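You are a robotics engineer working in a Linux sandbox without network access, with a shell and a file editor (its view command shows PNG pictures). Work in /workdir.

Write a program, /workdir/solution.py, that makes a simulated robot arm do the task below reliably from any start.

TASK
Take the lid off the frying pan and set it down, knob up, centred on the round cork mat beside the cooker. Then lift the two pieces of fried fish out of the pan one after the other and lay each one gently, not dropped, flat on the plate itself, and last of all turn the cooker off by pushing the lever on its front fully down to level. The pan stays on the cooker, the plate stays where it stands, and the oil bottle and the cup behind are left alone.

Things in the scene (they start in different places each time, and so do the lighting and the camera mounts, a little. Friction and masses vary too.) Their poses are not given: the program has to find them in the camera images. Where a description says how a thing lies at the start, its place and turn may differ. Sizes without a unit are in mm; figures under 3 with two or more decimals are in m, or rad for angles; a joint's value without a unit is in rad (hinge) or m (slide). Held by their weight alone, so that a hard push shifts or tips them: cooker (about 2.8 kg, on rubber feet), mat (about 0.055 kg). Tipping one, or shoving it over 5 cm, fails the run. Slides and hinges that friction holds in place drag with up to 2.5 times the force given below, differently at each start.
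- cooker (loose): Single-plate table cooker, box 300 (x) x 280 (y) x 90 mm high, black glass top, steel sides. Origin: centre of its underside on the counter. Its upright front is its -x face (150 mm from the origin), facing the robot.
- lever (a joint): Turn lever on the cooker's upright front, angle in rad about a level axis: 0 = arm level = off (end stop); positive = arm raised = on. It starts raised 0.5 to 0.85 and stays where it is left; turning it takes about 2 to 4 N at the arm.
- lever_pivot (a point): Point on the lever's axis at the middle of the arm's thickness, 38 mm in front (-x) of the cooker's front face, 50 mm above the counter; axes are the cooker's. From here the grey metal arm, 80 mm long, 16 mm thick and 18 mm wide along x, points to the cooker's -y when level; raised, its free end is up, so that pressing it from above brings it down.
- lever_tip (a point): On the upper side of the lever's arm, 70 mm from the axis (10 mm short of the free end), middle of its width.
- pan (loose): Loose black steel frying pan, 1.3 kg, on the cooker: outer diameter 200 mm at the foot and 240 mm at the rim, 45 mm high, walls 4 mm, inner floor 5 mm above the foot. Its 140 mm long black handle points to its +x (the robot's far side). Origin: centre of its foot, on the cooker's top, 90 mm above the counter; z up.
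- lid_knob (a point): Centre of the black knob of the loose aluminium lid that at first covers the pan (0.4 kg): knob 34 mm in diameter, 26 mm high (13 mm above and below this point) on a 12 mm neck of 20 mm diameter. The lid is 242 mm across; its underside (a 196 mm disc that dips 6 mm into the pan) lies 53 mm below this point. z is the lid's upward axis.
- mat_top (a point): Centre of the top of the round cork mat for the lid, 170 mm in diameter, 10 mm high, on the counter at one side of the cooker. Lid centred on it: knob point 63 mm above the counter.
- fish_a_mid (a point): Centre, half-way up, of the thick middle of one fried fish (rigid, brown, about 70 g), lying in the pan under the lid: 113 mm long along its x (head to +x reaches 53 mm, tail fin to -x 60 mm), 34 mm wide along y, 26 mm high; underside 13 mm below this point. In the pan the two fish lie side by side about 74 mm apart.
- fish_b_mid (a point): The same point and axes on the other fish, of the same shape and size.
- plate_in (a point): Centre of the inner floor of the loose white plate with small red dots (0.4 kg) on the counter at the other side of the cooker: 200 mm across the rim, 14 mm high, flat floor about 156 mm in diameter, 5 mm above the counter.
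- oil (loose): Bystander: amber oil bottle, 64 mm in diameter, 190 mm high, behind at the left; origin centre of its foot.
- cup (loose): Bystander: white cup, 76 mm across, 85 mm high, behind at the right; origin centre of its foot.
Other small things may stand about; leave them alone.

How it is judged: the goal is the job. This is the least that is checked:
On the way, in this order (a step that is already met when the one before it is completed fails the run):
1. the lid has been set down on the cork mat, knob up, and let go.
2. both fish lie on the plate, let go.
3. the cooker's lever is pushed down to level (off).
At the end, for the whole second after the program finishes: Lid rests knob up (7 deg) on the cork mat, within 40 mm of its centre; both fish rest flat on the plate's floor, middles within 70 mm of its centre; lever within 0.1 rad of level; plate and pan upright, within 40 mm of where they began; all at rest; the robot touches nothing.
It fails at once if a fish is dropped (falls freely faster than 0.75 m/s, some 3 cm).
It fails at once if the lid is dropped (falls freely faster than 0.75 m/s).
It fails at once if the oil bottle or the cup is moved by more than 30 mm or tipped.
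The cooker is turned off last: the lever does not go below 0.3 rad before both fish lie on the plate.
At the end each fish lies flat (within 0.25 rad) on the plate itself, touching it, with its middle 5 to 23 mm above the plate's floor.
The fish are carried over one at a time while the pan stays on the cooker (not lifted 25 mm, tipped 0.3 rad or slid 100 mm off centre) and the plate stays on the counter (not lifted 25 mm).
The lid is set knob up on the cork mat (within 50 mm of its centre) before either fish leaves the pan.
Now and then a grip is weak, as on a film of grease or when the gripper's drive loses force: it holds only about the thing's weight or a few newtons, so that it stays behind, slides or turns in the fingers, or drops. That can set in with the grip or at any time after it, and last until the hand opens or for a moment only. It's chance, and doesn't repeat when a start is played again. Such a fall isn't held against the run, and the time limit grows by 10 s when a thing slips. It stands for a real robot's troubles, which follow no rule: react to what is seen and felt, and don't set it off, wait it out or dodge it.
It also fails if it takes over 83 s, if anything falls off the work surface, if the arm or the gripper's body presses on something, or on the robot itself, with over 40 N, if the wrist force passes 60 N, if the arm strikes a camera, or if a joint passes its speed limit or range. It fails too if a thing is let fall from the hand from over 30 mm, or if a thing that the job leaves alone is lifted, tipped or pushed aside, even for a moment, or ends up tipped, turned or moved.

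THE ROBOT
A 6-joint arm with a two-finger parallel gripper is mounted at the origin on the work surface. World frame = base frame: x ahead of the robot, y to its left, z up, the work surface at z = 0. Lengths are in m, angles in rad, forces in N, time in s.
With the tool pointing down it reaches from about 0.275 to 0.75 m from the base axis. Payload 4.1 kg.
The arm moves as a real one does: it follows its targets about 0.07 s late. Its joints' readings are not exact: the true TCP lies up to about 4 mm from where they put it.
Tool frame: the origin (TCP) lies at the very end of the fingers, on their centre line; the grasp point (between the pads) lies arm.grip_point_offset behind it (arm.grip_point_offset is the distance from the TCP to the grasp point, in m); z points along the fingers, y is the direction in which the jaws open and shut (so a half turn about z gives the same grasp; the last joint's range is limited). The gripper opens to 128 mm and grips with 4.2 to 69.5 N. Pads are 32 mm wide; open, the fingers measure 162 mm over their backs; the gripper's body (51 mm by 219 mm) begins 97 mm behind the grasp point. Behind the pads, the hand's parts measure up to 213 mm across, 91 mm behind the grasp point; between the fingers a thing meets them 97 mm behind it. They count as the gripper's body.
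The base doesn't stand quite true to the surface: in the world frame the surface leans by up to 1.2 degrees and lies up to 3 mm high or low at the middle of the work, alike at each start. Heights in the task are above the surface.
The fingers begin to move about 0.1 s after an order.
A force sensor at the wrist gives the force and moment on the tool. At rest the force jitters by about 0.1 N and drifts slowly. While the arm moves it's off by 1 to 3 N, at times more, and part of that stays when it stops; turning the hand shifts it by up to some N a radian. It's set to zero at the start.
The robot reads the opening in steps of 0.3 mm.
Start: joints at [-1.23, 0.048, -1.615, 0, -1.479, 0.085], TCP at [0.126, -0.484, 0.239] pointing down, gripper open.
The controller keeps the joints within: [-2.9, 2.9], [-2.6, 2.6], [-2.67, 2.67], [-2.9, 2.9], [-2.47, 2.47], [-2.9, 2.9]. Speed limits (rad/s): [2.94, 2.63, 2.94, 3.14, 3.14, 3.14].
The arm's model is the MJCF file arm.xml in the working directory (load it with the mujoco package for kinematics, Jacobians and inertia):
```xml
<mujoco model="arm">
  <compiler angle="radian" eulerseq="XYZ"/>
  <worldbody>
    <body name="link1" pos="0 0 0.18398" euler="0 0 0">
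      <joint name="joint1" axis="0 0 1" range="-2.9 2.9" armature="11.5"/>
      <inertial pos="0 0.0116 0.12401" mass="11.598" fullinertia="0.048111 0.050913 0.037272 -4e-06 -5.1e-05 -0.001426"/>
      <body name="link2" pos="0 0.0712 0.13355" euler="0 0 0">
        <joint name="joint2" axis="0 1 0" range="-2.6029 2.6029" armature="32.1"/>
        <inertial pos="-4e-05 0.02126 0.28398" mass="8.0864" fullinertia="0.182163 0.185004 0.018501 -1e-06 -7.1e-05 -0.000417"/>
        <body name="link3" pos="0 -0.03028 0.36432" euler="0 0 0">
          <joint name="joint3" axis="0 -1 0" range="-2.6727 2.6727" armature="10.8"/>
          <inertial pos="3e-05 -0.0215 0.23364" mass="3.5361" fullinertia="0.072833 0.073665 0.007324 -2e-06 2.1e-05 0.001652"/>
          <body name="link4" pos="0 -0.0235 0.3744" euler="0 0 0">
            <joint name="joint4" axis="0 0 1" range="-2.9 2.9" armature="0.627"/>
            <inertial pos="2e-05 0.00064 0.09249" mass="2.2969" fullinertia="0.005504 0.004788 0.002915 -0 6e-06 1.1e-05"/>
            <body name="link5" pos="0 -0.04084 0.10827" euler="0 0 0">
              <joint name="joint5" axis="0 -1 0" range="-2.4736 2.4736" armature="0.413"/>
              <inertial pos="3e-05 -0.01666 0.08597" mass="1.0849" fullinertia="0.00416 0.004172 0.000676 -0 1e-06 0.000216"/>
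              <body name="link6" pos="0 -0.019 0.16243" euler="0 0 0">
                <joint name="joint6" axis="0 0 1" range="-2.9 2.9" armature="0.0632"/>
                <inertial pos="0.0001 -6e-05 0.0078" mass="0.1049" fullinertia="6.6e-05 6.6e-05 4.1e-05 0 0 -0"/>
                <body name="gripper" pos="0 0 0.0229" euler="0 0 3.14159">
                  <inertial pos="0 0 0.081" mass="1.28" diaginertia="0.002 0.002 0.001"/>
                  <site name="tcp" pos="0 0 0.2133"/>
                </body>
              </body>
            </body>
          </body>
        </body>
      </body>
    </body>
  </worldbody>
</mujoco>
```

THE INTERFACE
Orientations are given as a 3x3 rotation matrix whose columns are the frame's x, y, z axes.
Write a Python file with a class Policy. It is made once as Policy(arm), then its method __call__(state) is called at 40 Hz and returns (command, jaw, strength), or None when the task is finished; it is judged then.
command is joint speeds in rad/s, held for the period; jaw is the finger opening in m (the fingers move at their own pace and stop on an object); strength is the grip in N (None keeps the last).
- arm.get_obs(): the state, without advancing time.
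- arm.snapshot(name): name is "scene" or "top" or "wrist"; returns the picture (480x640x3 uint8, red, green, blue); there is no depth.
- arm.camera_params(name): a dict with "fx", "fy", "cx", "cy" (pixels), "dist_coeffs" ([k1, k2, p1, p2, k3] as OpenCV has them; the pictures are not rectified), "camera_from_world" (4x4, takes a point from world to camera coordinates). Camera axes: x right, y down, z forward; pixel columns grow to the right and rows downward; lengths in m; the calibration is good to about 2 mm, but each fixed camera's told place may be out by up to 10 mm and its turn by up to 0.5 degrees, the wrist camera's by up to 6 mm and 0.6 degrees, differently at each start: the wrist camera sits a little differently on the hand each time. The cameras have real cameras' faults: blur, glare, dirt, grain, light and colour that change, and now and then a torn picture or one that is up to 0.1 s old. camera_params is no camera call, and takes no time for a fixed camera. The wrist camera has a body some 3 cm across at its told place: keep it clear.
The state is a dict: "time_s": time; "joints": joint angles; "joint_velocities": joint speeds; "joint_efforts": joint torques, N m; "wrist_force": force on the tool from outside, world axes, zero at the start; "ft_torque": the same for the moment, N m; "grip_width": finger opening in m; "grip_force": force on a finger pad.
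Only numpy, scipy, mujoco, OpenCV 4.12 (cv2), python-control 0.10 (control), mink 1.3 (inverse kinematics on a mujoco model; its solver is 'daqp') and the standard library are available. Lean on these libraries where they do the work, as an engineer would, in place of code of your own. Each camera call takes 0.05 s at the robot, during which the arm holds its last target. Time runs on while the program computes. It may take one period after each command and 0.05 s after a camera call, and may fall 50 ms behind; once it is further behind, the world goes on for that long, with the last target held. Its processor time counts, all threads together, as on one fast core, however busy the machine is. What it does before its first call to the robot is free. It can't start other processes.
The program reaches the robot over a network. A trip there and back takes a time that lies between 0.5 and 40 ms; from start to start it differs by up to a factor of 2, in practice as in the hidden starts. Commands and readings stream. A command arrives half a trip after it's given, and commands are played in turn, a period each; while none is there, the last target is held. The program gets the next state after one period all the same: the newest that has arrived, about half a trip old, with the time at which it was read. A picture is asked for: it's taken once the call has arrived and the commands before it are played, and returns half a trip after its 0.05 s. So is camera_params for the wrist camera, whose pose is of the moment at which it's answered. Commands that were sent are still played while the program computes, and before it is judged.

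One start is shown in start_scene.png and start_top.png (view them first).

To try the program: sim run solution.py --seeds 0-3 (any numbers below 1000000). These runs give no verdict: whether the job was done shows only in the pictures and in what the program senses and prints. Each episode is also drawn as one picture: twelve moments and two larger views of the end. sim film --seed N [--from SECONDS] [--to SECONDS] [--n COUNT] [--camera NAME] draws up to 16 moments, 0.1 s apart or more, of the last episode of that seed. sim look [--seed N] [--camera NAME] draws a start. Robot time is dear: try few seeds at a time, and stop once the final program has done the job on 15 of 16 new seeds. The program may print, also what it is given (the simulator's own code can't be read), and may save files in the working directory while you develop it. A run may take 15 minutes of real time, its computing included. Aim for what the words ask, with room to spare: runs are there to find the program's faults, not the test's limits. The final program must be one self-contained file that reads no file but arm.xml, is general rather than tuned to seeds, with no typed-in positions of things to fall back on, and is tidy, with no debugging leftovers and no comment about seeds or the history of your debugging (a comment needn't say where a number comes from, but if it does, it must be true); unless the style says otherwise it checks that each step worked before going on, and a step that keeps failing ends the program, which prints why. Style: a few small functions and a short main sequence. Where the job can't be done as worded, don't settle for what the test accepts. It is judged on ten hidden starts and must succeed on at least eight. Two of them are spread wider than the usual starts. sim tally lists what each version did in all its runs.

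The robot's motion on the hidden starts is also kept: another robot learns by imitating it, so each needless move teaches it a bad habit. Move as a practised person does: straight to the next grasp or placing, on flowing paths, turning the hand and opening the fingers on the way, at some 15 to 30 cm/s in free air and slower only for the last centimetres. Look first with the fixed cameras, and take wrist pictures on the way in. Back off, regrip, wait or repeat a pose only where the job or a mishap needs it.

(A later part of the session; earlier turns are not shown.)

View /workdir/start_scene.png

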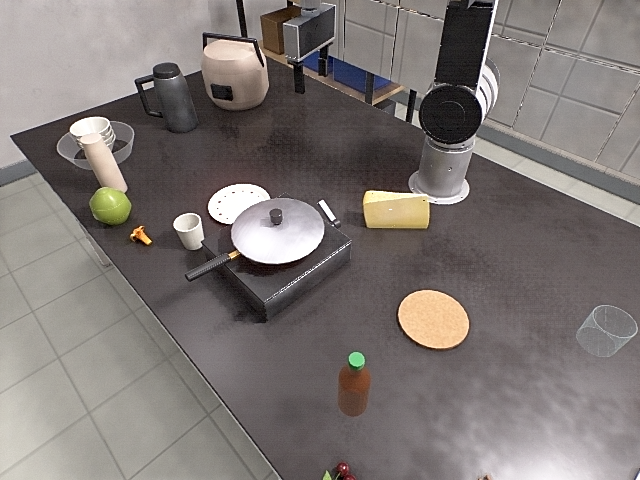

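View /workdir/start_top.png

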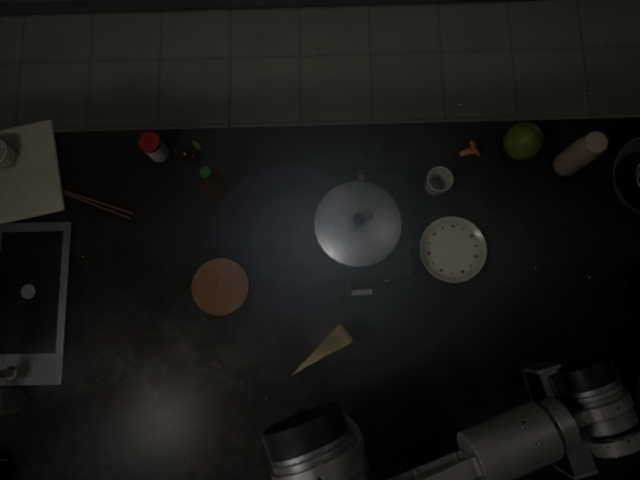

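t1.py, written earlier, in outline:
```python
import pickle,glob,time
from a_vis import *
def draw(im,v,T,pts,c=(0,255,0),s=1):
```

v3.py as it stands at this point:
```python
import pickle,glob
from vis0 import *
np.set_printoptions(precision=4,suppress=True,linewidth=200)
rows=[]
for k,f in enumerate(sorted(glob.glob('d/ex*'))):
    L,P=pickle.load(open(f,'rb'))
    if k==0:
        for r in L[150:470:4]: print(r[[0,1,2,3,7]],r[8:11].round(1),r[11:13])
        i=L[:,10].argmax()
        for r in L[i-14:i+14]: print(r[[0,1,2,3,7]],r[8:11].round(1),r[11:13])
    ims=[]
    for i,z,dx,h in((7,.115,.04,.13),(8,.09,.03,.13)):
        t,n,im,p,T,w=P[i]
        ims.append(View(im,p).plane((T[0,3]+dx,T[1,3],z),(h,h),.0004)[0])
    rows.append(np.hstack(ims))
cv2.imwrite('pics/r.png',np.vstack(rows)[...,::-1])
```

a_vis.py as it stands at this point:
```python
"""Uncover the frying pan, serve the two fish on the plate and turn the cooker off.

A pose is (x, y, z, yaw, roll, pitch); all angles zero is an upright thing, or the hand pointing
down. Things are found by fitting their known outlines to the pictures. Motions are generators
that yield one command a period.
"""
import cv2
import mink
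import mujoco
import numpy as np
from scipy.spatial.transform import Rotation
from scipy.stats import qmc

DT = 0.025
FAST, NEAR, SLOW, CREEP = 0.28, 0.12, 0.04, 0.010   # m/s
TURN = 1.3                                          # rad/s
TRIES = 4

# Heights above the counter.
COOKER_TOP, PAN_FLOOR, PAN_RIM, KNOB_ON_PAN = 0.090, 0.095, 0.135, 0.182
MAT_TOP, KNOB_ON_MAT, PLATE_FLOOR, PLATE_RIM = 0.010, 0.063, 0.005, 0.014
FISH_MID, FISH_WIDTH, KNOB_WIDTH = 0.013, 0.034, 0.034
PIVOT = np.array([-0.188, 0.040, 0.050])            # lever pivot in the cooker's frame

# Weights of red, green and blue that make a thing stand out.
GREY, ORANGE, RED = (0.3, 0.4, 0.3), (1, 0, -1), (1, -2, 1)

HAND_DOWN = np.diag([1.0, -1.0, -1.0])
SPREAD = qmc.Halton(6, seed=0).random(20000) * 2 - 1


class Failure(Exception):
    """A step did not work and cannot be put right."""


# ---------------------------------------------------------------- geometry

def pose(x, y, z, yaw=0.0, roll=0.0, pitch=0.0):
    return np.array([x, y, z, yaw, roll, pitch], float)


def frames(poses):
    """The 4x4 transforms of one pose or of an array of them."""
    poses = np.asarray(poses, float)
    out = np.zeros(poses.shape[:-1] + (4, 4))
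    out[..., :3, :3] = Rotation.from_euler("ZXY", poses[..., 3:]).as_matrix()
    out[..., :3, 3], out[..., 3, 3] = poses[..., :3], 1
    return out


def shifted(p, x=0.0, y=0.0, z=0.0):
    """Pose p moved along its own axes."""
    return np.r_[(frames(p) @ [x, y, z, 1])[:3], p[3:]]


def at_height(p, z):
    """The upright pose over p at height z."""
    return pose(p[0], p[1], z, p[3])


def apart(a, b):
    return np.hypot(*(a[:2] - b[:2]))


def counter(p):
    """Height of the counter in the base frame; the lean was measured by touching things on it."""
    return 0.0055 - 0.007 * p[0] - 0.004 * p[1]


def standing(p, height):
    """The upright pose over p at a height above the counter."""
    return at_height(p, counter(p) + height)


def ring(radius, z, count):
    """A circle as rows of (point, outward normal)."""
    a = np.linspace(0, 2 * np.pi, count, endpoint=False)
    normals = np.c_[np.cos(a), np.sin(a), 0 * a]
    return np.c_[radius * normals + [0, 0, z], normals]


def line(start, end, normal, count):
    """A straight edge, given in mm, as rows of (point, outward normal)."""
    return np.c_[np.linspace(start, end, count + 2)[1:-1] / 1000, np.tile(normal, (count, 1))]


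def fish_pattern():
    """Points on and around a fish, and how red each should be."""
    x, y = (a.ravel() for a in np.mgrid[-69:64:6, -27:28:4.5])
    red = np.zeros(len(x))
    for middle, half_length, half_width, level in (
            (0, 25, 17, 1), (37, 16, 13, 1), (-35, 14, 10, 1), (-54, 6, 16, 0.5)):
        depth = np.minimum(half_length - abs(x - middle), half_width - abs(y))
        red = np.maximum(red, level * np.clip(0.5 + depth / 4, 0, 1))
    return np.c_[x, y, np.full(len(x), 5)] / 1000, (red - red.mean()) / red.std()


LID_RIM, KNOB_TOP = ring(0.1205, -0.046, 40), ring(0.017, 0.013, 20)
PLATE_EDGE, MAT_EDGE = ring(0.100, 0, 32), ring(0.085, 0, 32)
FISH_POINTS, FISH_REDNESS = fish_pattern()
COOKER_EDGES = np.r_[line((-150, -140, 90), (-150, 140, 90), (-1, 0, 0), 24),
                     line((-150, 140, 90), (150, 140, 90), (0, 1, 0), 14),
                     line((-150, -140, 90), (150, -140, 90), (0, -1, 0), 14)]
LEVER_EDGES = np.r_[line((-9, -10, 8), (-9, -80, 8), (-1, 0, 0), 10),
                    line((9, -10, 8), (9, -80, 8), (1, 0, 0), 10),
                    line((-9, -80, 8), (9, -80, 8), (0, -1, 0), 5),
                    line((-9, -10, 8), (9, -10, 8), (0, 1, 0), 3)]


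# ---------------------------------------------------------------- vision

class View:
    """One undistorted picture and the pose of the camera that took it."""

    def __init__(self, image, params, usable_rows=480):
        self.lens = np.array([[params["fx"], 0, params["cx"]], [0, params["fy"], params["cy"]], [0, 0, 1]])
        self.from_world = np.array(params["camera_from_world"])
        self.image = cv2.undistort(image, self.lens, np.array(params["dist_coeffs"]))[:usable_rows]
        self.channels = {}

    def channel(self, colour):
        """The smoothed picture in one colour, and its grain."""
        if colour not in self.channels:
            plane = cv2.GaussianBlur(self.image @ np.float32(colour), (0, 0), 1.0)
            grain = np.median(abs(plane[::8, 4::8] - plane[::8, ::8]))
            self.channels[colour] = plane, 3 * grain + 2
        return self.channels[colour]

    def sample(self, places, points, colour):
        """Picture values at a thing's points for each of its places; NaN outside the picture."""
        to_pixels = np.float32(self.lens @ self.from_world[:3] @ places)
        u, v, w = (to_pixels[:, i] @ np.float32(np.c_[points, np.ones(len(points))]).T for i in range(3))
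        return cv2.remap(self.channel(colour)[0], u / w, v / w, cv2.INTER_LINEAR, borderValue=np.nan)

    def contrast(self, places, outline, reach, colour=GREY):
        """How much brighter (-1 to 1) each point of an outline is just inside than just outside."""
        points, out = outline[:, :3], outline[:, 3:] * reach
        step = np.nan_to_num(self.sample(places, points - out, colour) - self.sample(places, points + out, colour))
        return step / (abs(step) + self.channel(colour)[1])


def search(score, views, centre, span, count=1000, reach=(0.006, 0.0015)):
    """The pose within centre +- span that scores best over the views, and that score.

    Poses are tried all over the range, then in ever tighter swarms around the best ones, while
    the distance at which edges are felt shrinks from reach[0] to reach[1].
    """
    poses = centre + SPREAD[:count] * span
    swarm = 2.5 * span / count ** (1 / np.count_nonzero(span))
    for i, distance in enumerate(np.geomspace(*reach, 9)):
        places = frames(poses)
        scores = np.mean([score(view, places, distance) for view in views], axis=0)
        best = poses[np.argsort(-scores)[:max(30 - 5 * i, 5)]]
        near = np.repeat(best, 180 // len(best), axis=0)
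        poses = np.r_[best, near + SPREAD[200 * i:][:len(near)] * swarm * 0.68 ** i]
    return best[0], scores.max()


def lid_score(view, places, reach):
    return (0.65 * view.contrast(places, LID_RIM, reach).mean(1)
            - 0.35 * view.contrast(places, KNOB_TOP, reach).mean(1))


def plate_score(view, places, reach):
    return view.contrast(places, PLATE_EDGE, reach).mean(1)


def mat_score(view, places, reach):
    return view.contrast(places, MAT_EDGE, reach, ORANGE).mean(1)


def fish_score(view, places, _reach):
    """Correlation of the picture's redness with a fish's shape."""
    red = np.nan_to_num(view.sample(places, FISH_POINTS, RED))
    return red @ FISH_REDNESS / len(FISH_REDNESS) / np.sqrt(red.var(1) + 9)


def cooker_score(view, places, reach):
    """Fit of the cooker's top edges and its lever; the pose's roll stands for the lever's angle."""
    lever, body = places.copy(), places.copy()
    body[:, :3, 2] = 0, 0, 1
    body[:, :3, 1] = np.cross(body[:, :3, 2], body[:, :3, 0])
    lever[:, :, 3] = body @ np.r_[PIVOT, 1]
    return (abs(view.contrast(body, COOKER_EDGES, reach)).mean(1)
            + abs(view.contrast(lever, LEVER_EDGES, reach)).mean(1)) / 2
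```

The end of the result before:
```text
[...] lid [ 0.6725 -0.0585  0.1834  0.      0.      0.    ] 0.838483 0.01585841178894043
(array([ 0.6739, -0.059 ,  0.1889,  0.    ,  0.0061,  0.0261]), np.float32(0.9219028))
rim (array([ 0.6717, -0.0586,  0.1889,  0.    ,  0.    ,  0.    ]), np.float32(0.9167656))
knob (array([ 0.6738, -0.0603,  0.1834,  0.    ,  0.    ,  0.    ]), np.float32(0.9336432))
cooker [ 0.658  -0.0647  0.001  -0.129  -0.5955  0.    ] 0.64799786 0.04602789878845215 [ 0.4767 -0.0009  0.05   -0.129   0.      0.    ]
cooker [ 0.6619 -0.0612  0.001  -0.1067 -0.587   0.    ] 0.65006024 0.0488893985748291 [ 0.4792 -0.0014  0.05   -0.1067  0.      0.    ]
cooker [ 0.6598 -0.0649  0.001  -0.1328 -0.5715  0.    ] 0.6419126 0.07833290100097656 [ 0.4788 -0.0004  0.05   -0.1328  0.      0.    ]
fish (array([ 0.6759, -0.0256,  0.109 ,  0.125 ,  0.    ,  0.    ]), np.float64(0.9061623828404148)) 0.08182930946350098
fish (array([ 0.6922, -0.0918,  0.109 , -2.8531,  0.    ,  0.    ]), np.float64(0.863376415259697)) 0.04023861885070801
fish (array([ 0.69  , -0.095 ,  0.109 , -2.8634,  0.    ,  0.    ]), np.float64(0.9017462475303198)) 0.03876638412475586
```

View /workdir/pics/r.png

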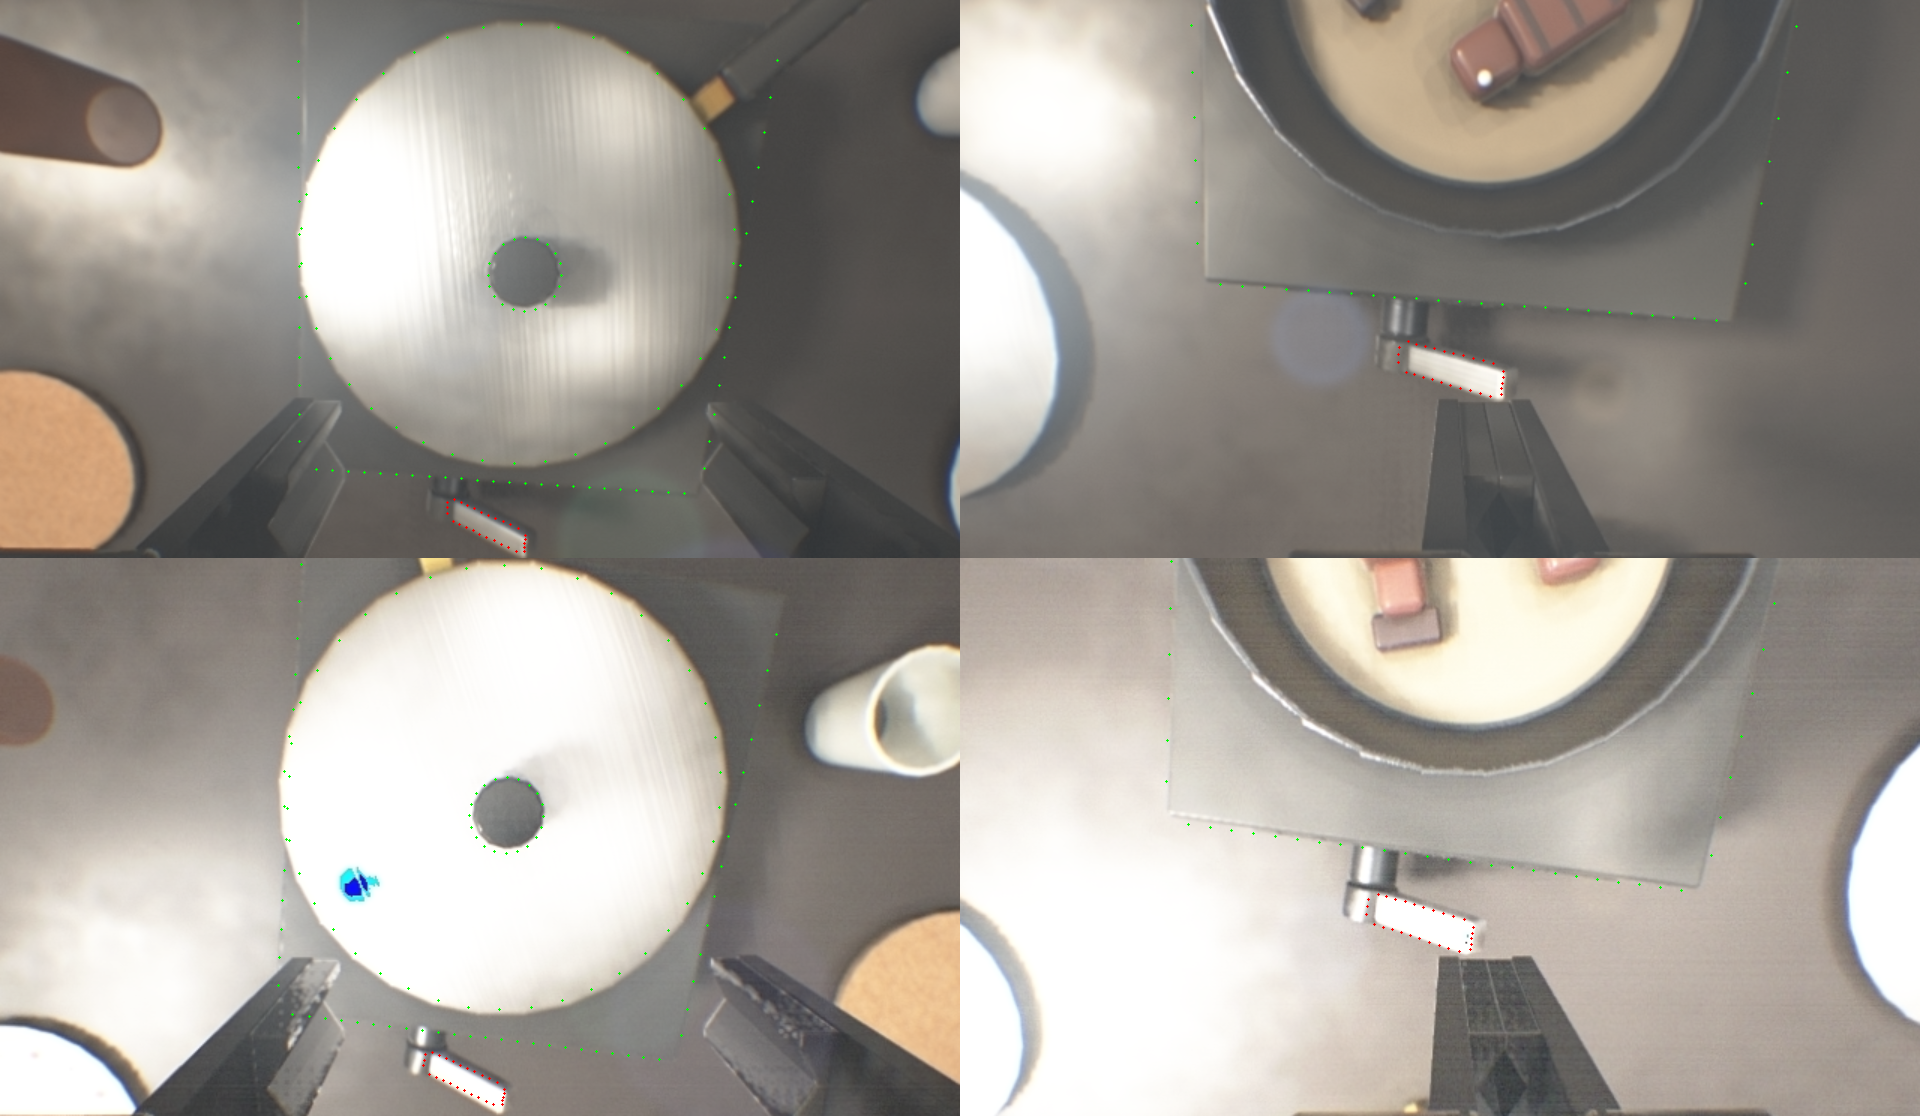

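```bash
cd /workdir; sed -i 's/ring(0.1205, -0.046, 40)/ring(0.1205, -0.043, 40)/; s/(-150, 140, 90), (150, 140, 90)/(-150, 138, 90), (150, 138, 90)/; s/(-150, -140, 90), (150, -140, 90)/(-150, -138, 90), (150, -138, 90)/; s/9, -10, 8/9, -13, 8/g' a_vis.py
cat > t2.py <<'E'
from t1 import *
Ds=[pickle.load(open(f,'rb')) for f in sorted(glob.glob('d/cap*'))]
m=mujoco.MjModel.from_xml_path('arm.xml');d=mujoco.MjData(m)
F=np.concatenate([np.r_[line((16,s*64,0),(16,s*77,0),(0,0,1),6),line((16,s*77,-2),(16,s*88,-60),(0,s,0),10),line((-16,s*64,0),(-16,s*64,-40),(0,-s,0),8)] for s in(1,-1)])
ims=[]
for D in Ds:
    d.qpos[:]=D['st']['joints'];mujoco.mj_kinematics(m,d)
    T=np.eye(4);T[:3,:3]=d.site_xmat[0].reshape(3,3);T[:3,3]=d.site_xpos[0]
    v=View(D['wrist'][0],D['wrist_p'],400); v.from_world=v.from_world@T
    p,s=search(lambda v,p,r:-v.contrast(p,F,r).mean(1),[v],pose(0,0,0),pose(.009,.009,.006),reach=(.003,.001));print(p,s)
    im=cv2.resize(v.image,None,fx=2,fy=2);draw(im,v,frames(p),F,s=2);ims.append(im[490:790,150:1270])
cv2.imwrite('pics/r.png',np.vstack([np.hstack(ims[i:i+2]) for i in(0,2,4,6)])[...,::-1])
for D in Ds:
    t=time.time();V=[View(D[c][0],D[c+'_p']) for c in('top','scene')];o=[]
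    for sc,z in((lid_score,KNOB_ON_PAN),(plate_score,PLATE_RIM),(mat_score,MAT_TOP)):
        p,s=search(sc,V,pose(.53,0,z),pose(.3,.6,0),6000,(.016,.008))
        q,s2=search(sc,V[:1],p,pose(.025,.025,0),200,(.008,.004))
        o+=[np.r_[q[:2],s,s2].round(3)]
    print(*o,time.time()-t)
E
python t2.py
```

View /workdir/pics/r.png

```text
[-0.0024 -0.0036 -0.0038  0.      0.      0.    ] 0.58787864
[-0.0035  0.0025 -0.0039  0.      0.      0.    ] 0.65644646
[ 0.0009  0.0016 -0.0075  0.      0.      0.    ] 0.6577229
[-0.0037  0.0021 -0.0042  0.      0.      0.    ] 0.5765109
[ 0.0005 -0.0006  0.002   0.      0.      0.    ] 0.62254775
[0.0039 0.0022 0.0016 0.     0.     0.    ] 0.650181
[ 0.0001  0.0022 -0.0082  0.      0.      0.    ] 0.5421521
[ 0.0006  0.0003 -0.0068  0.      0.      0.    ] 0.6595796
[-0.0009 -0.0023 -0.0054  0.      0.      0.    ] 0.5059648
[-0.0038 -0.003   0.0021  0.      0.      0.    ] 0.626669
[ 0.      0.0038 -0.0034  0.      0.      0.    ] 0.5497327
[-0.005   0.0029 -0.      0.      0.      0.    ] 0.64808774
[0.678 0.125 0.81  0.921] [0.533 0.442 0.854 0.961] [ 0.566 -0.294  0.93   0.915] 0.17754340171813965
[ 0.68  -0.059  0.885  0.932] [0.398 0.345 0.91  0.941] [ 0.502 -0.43   0.904  0.914] 0.19121265411376953
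[ 0.618 -0.04   0.912  0.909] [0.375 0.411 0.963 0.954] [ 0.468 -0.382  0.936  0.906] 0.23543643951416016
[0.651 0.034 0.861 0.905] [ 0.473 -0.436  0.936  0.934] [0.465 0.432 0.924 0.868] 0.25613951683044434
[ 0.624 -0.033  0.87   0.94 ] [ 0.405 -0.269  0.713  0.945] [0.523 0.388 0.955 0.93 ] 0.2514684200286865
[0.631 0.1   0.834 0.908] [0.445 0.446 0.926 0.925] [ 0.491 -0.302  0.88   0.92 ] 0.25931596755981445
[ 0.659 -0.135  0.872  0.903] [0.431 0.448 0.85  0.939] [ 0.47  -0.489  0.899  0.848] 0.25761890411376953
[ 0.657 -0.022  0.905  0.938] [0.493 0.322 0.96  0.959] [ 0.391 -0.424  0.931  0.928] 0.2656736373901367
[ 0.694 -0.003  0.781  0.922] [ 0.376 -0.42   0.925  0.94 ] [0.599 0.331 0.92  0.845] 0.2566664218902588
[ 0.672 -0.062  0.873  0.931] [ 0.383 -0.45   0.952  0.946] [0.468 0.377 0.933 0.9  ] 0.2584662437438965
[0.663 0.033 0.83  0.815] [ 0.483 -0.439  0.924  0.902] [0.408 0.403 0.724 0.474] 0.29409193992614746
[ 0.622 -0.12   0.851  0.91 ] [0.408 0.262 0.816 0.942] [ 0.351 -0.446  0.764  0.584] 0.26273560523986816
```

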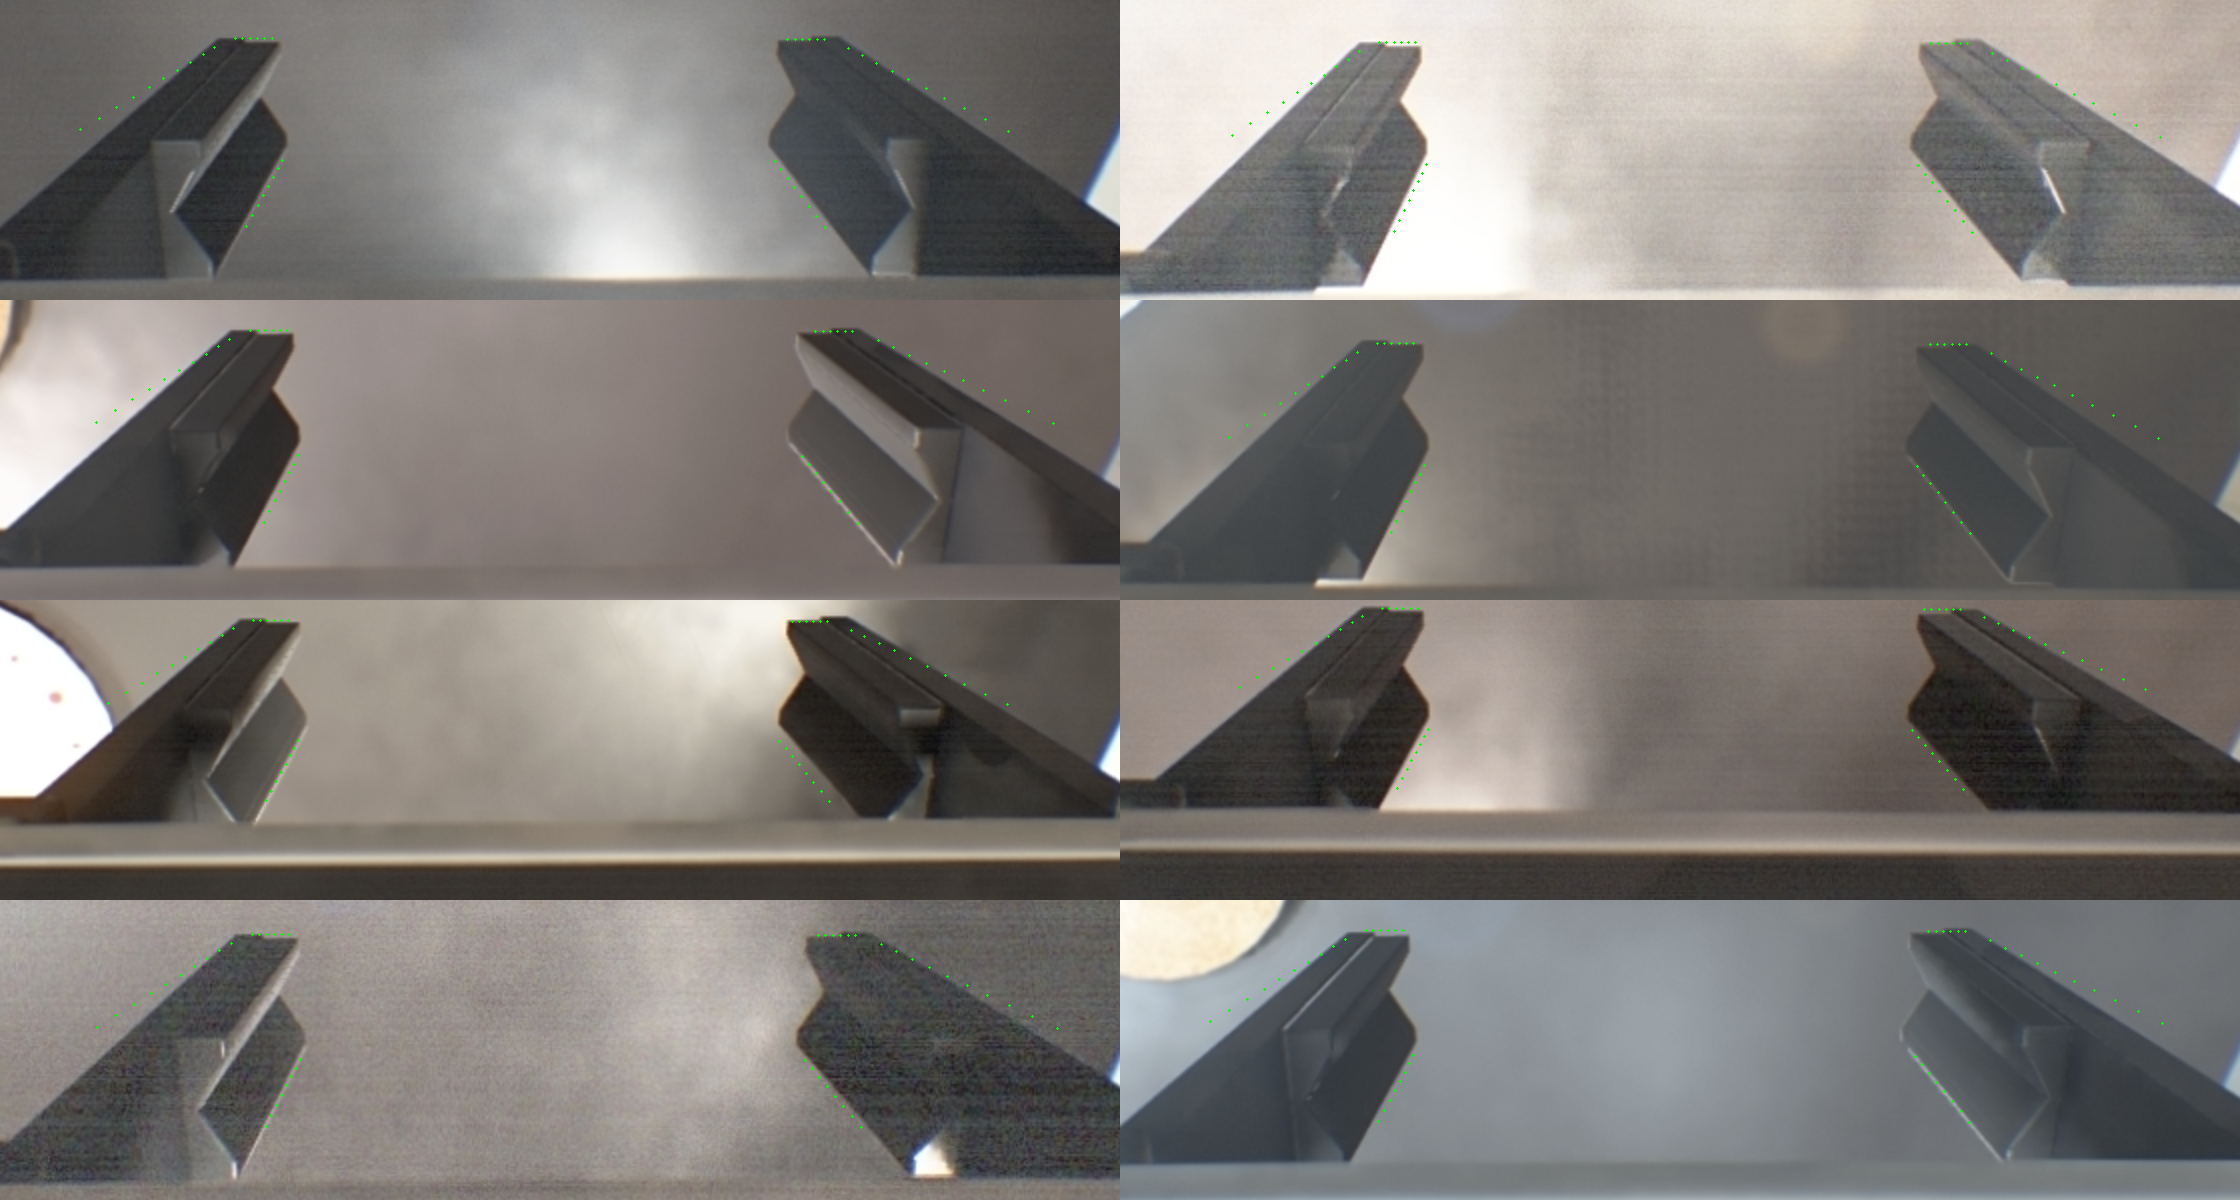

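```bash
cd /workdir; sed -i 's/line((16,s\*64,0),(16,s\*77,0),(0,0,1),6),line((16,s\*77,-2),(16,s\*88,-60)/line((16,s*64,0),(16,s*80,0),(1,0,0),8),line((16,s*80,0),(16,s*81,-60)/; s/^for D in Ds:\n    t=/XX/' t2.py; python t2.py | head -12
```

View /workdir/pics/r.png

```text
[-0.0019 -0.0035 -0.0061  0.      0.      0.    ] 0.86834395
[-0.0027  0.0026 -0.0063  0.      0.      0.    ] 0.91388535
[ 0.0011  0.0014 -0.0083  0.      0.      0.    ] 0.8790271
[-0.004   0.002  -0.0028  0.      0.      0.    ] 0.741153
[ 0.002   0.0007 -0.0024  0.      0.      0.    ] 0.8723764
[ 0.0046  0.002  -0.0026  0.      0.      0.    ] 0.8955585
[ 0.0002  0.0022 -0.0076  0.      0.      0.    ] 0.77562994
[ 0.0006  0.0002 -0.0075  0.      0.      0.    ] 0.85739905
[-0.0003 -0.003  -0.0082  0.      0.      0.    ] 0.67910993
[-0.0028 -0.0031 -0.0018  0.      0.      0.    ] 0.9024349
[ 0.0006  0.0034 -0.0057  0.      0.      0.    ] 0.816241
[-0.0043  0.0025 -0.0024  0.      0.      0.    ] 0.8928472
```

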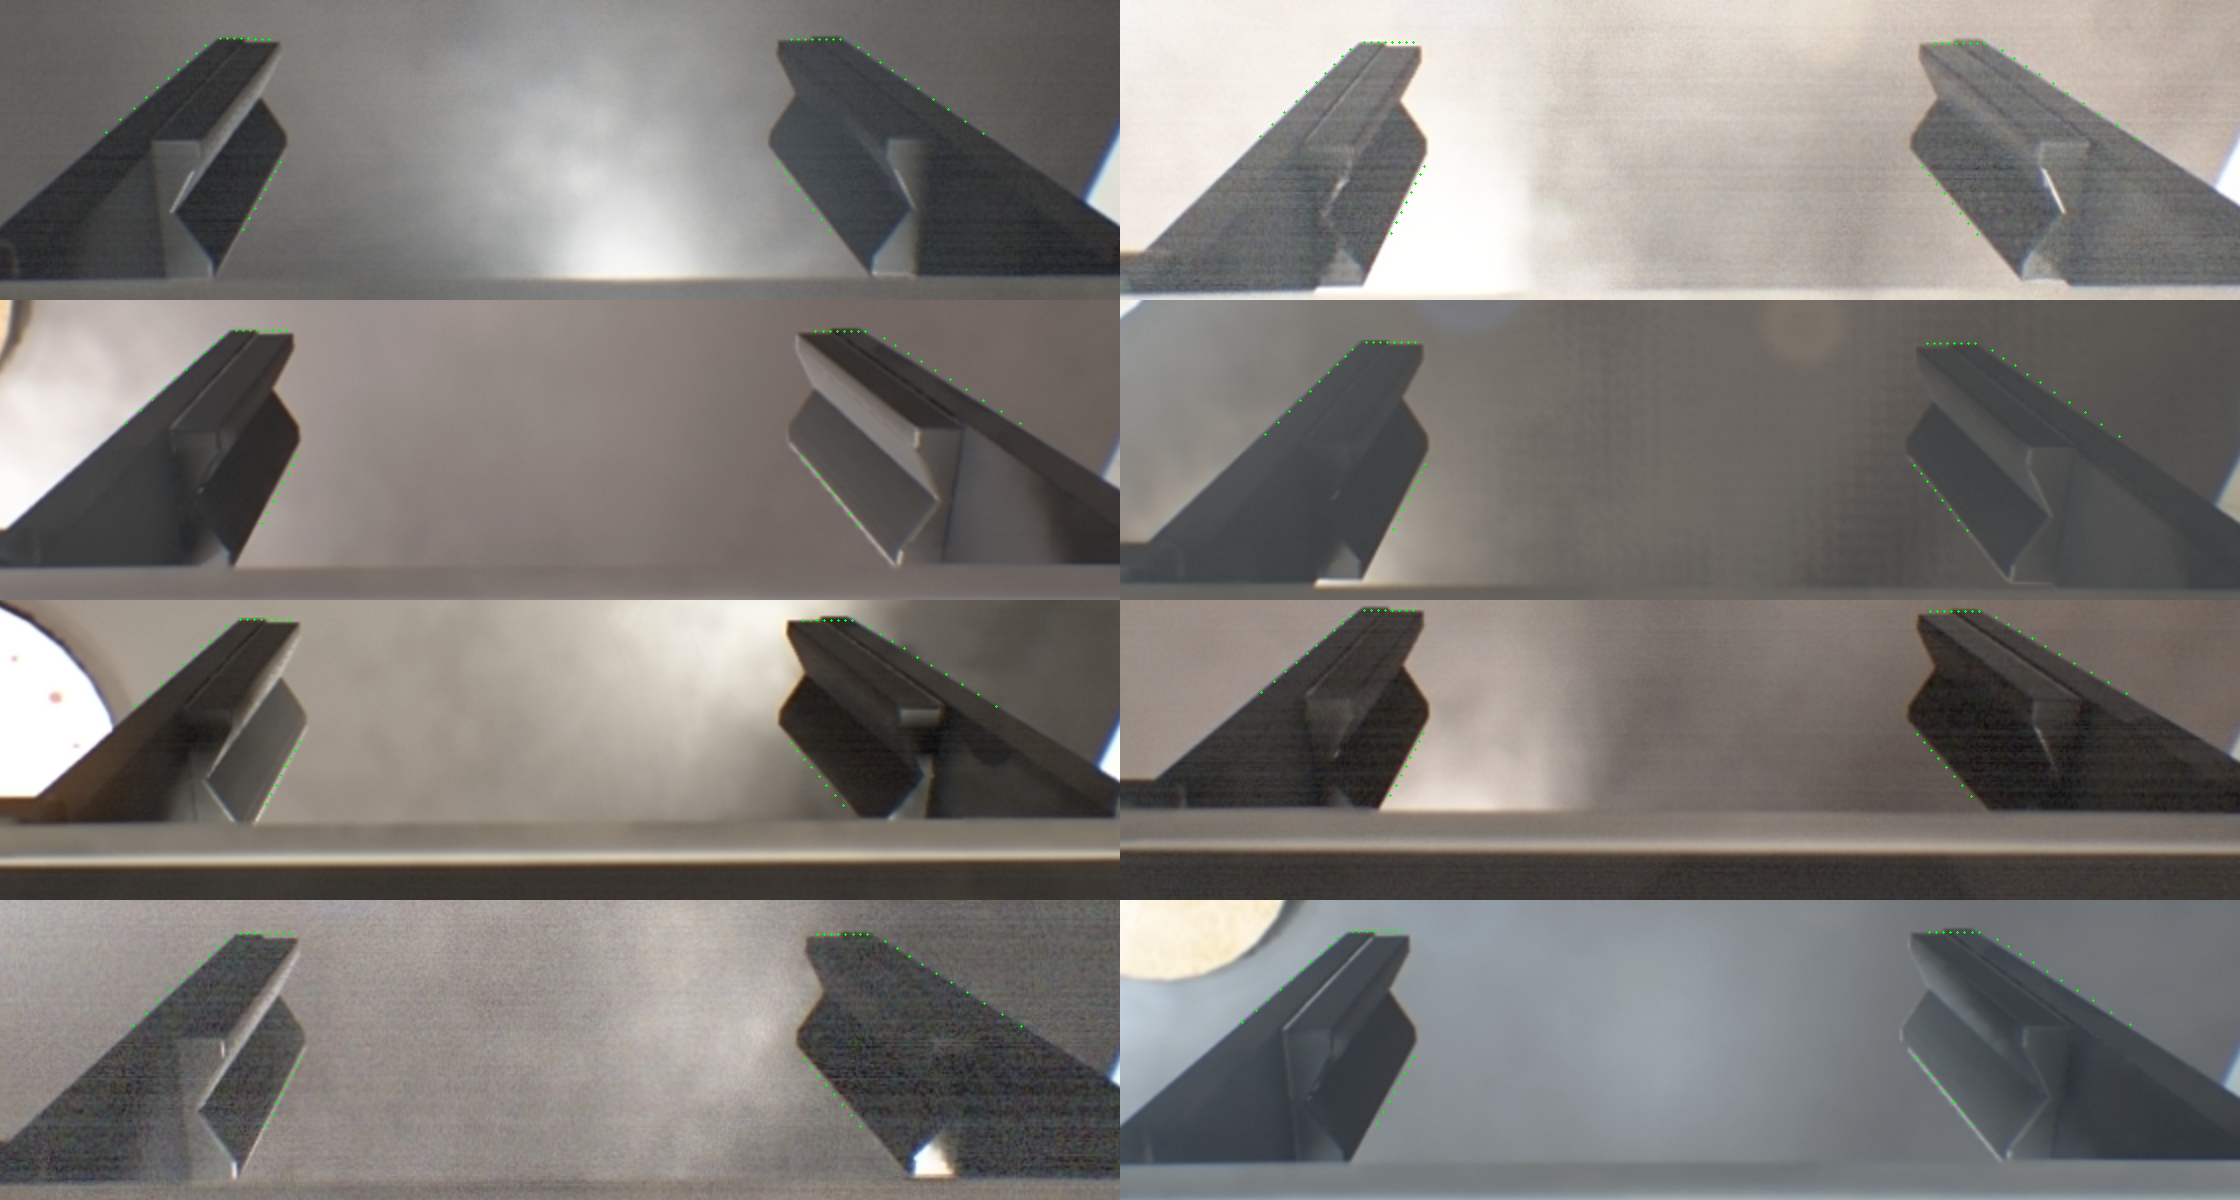

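```bash
cd /workdir; cat > t3.py <<'E'
from t1 import *
Ds=[pickle.load(open(f,'rb')) for f in sorted(glob.glob('d/cap*'))]
CAP=ring(.015,0,16);CUP=ring(.038,0,24);ims=[]
for D in Ds:
    V=[View(D[c][0],D[c+'_p']) for c in('top','scene')];o=[]
    for sc,z in((lid_score,KNOB_ON_PAN),(plate_score,PLATE_RIM),(mat_score,MAT_TOP)):
        p,s=search(sc,V,pose(.53,0,z),pose(.3,.6,0),6000,(.016,.008))
        q,s2=search(sc,V[:1],p,pose(.025,.025,0),200,(.008,.004));o+=[q]
    b,s=search(lambda v,p,r:v.contrast(p,CAP,r,(-1,2,-1)).mean(1),V,pose(.72,.35,.19),pose(.18,.25,0),2000,(.014,.01))
    c,s1=search(lambda v,p,r:v.contrast(p,CUP,r).mean(1),V[:1],pose(.72,-.35,.085),pose(.18,.25,0),2000,(.008,.004))
    L=o[1] if o[1][1]>0 else o[2];R=o[2] if o[1][1]>0 else o[1]
    d=L[:2]-o[0][:2];t=np.clip((b[:2]-o[0][:2])@d/(d@d),0,1)
    print('plateL' if L is o[1] else 'matL  ',b[:2],round(s,2),c[:2],round(s1,2),np.array([apart(b,L),np.linalg.norm(o[0][:2]+t*d-b[:2]),apart(c,R)]))
    ck,s=search(cooker_score,V[:1],at_height(o[0],0)+pose(0,0,0,0,-.68),pose(.035,.035,0,.5,.18),6000,(.006,.003));print('      ',ck-at_height(o[0],0),s)
    im=cv2.resize(V[0].image,None,fx=2,fy=2);drawc(im,V[0],ck,2);draw(im,V[0],frames(b),CAP,(255,0,0),2);draw(im,V[0],frames(c),CUP,(255,0,0),2);ims.append(im[260:620,350:980])
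cv2.imwrite('pics/r.png',np.vstack([np.hstack(ims[i:i+3]) for i in(0,3,6,9)])[...,::-1])
E
python t3.py
```

View /workdir/pics/r.png

```text
plateL [0.7231 0.393 ] 0.96 [ 0.7184 -0.2819] 0.93 [0.1964 0.1525 0.1524]
       [ 0.002   0.0012  0.      0.1302 -0.5728  0.    ] 0.6539471
plateL [0.7485 0.2992] 0.96 [ 0.7307 -0.322 ] 0.92 [0.3538 0.2612 0.2527]
       [-0.0098 -0.0112  0.     -0.1496 -0.567   0.    ] 0.69636947
plateL [0.7046 0.3118] 0.96 [ 0.715  -0.3122] 0.94 [0.3437 0.243  0.257 ]
       [ 0.0031  0.0061  0.     -0.0607 -0.5031  0.    ] 0.75027746
matL   [0.7379 0.3268] 0.96 [ 0.7636 -0.2933] 0.9 [0.2925 0.2024 0.3235]
       [-0.0049 -0.0093  0.     -0.0781 -0.651   0.    ] 0.73606324
matL   [0.6898 0.3372] 0.98 [ 0.7387 -0.3054] 0.94 [0.1746 0.1506 0.3354]
       [-0.0063  0.0012  0.     -0.2395 -0.4937  0.    ] 0.6575378
plateL [0.7181 0.3444] 0.96 [ 0.7207 -0.324 ] 0.92 [0.2913 0.1921 0.231 ]
       [ 0.0073  0.001   0.     -0.0119 -0.5358  0.    ] 0.6820658
plateL [0.6792 0.3222] 0.94 [ 0.7443 -0.3885] 0.9 [0.2785 0.1854 0.2924]
       [-0.0145 -0.0134  0.     -0.1512 -0.6649  0.    ] 0.5991514
plateL [0.75   0.3644] 0.98 [ 0.7174 -0.3792] 0.94 [0.2603 0.2502 0.3298]
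       [ 0.0006 -0.0088  0.     -0.1688 -0.6601  0.    ] 0.78921777
matL   [0.7767 0.3522] 0.96 [ 0.737  -0.3575] 0.92 [0.1784 0.1762 0.3666]
       [-0.0086  0.0025  0.     -0.0123 -0.482   0.    ] 0.6287845
matL   [0.7266 0.3395] 0.97 [ 0.7302 -0.2821] 0.92 [0.2608 0.2186 0.3853]
       [-0.0016  0.0062  0.     -0.0891 -0.496   0.    ] 0.71975493
matL   [0.7536 0.3309] 0.93 [ 0.7275 -0.3429] 0.78 [0.3535 0.2437 0.263 ]
       [-0.0001 -0.0177  0.      0.1934 -0.4772  0.    ] 0.6622144
plateL [0.725  0.2977] 0.97 [ 0.6545 -0.3694] 0.91 [0.3188 0.2938 0.3135]
       [-0.003  -0.0114  0.     -0.4122 -0.5255  0.    ] 0.7079827
```

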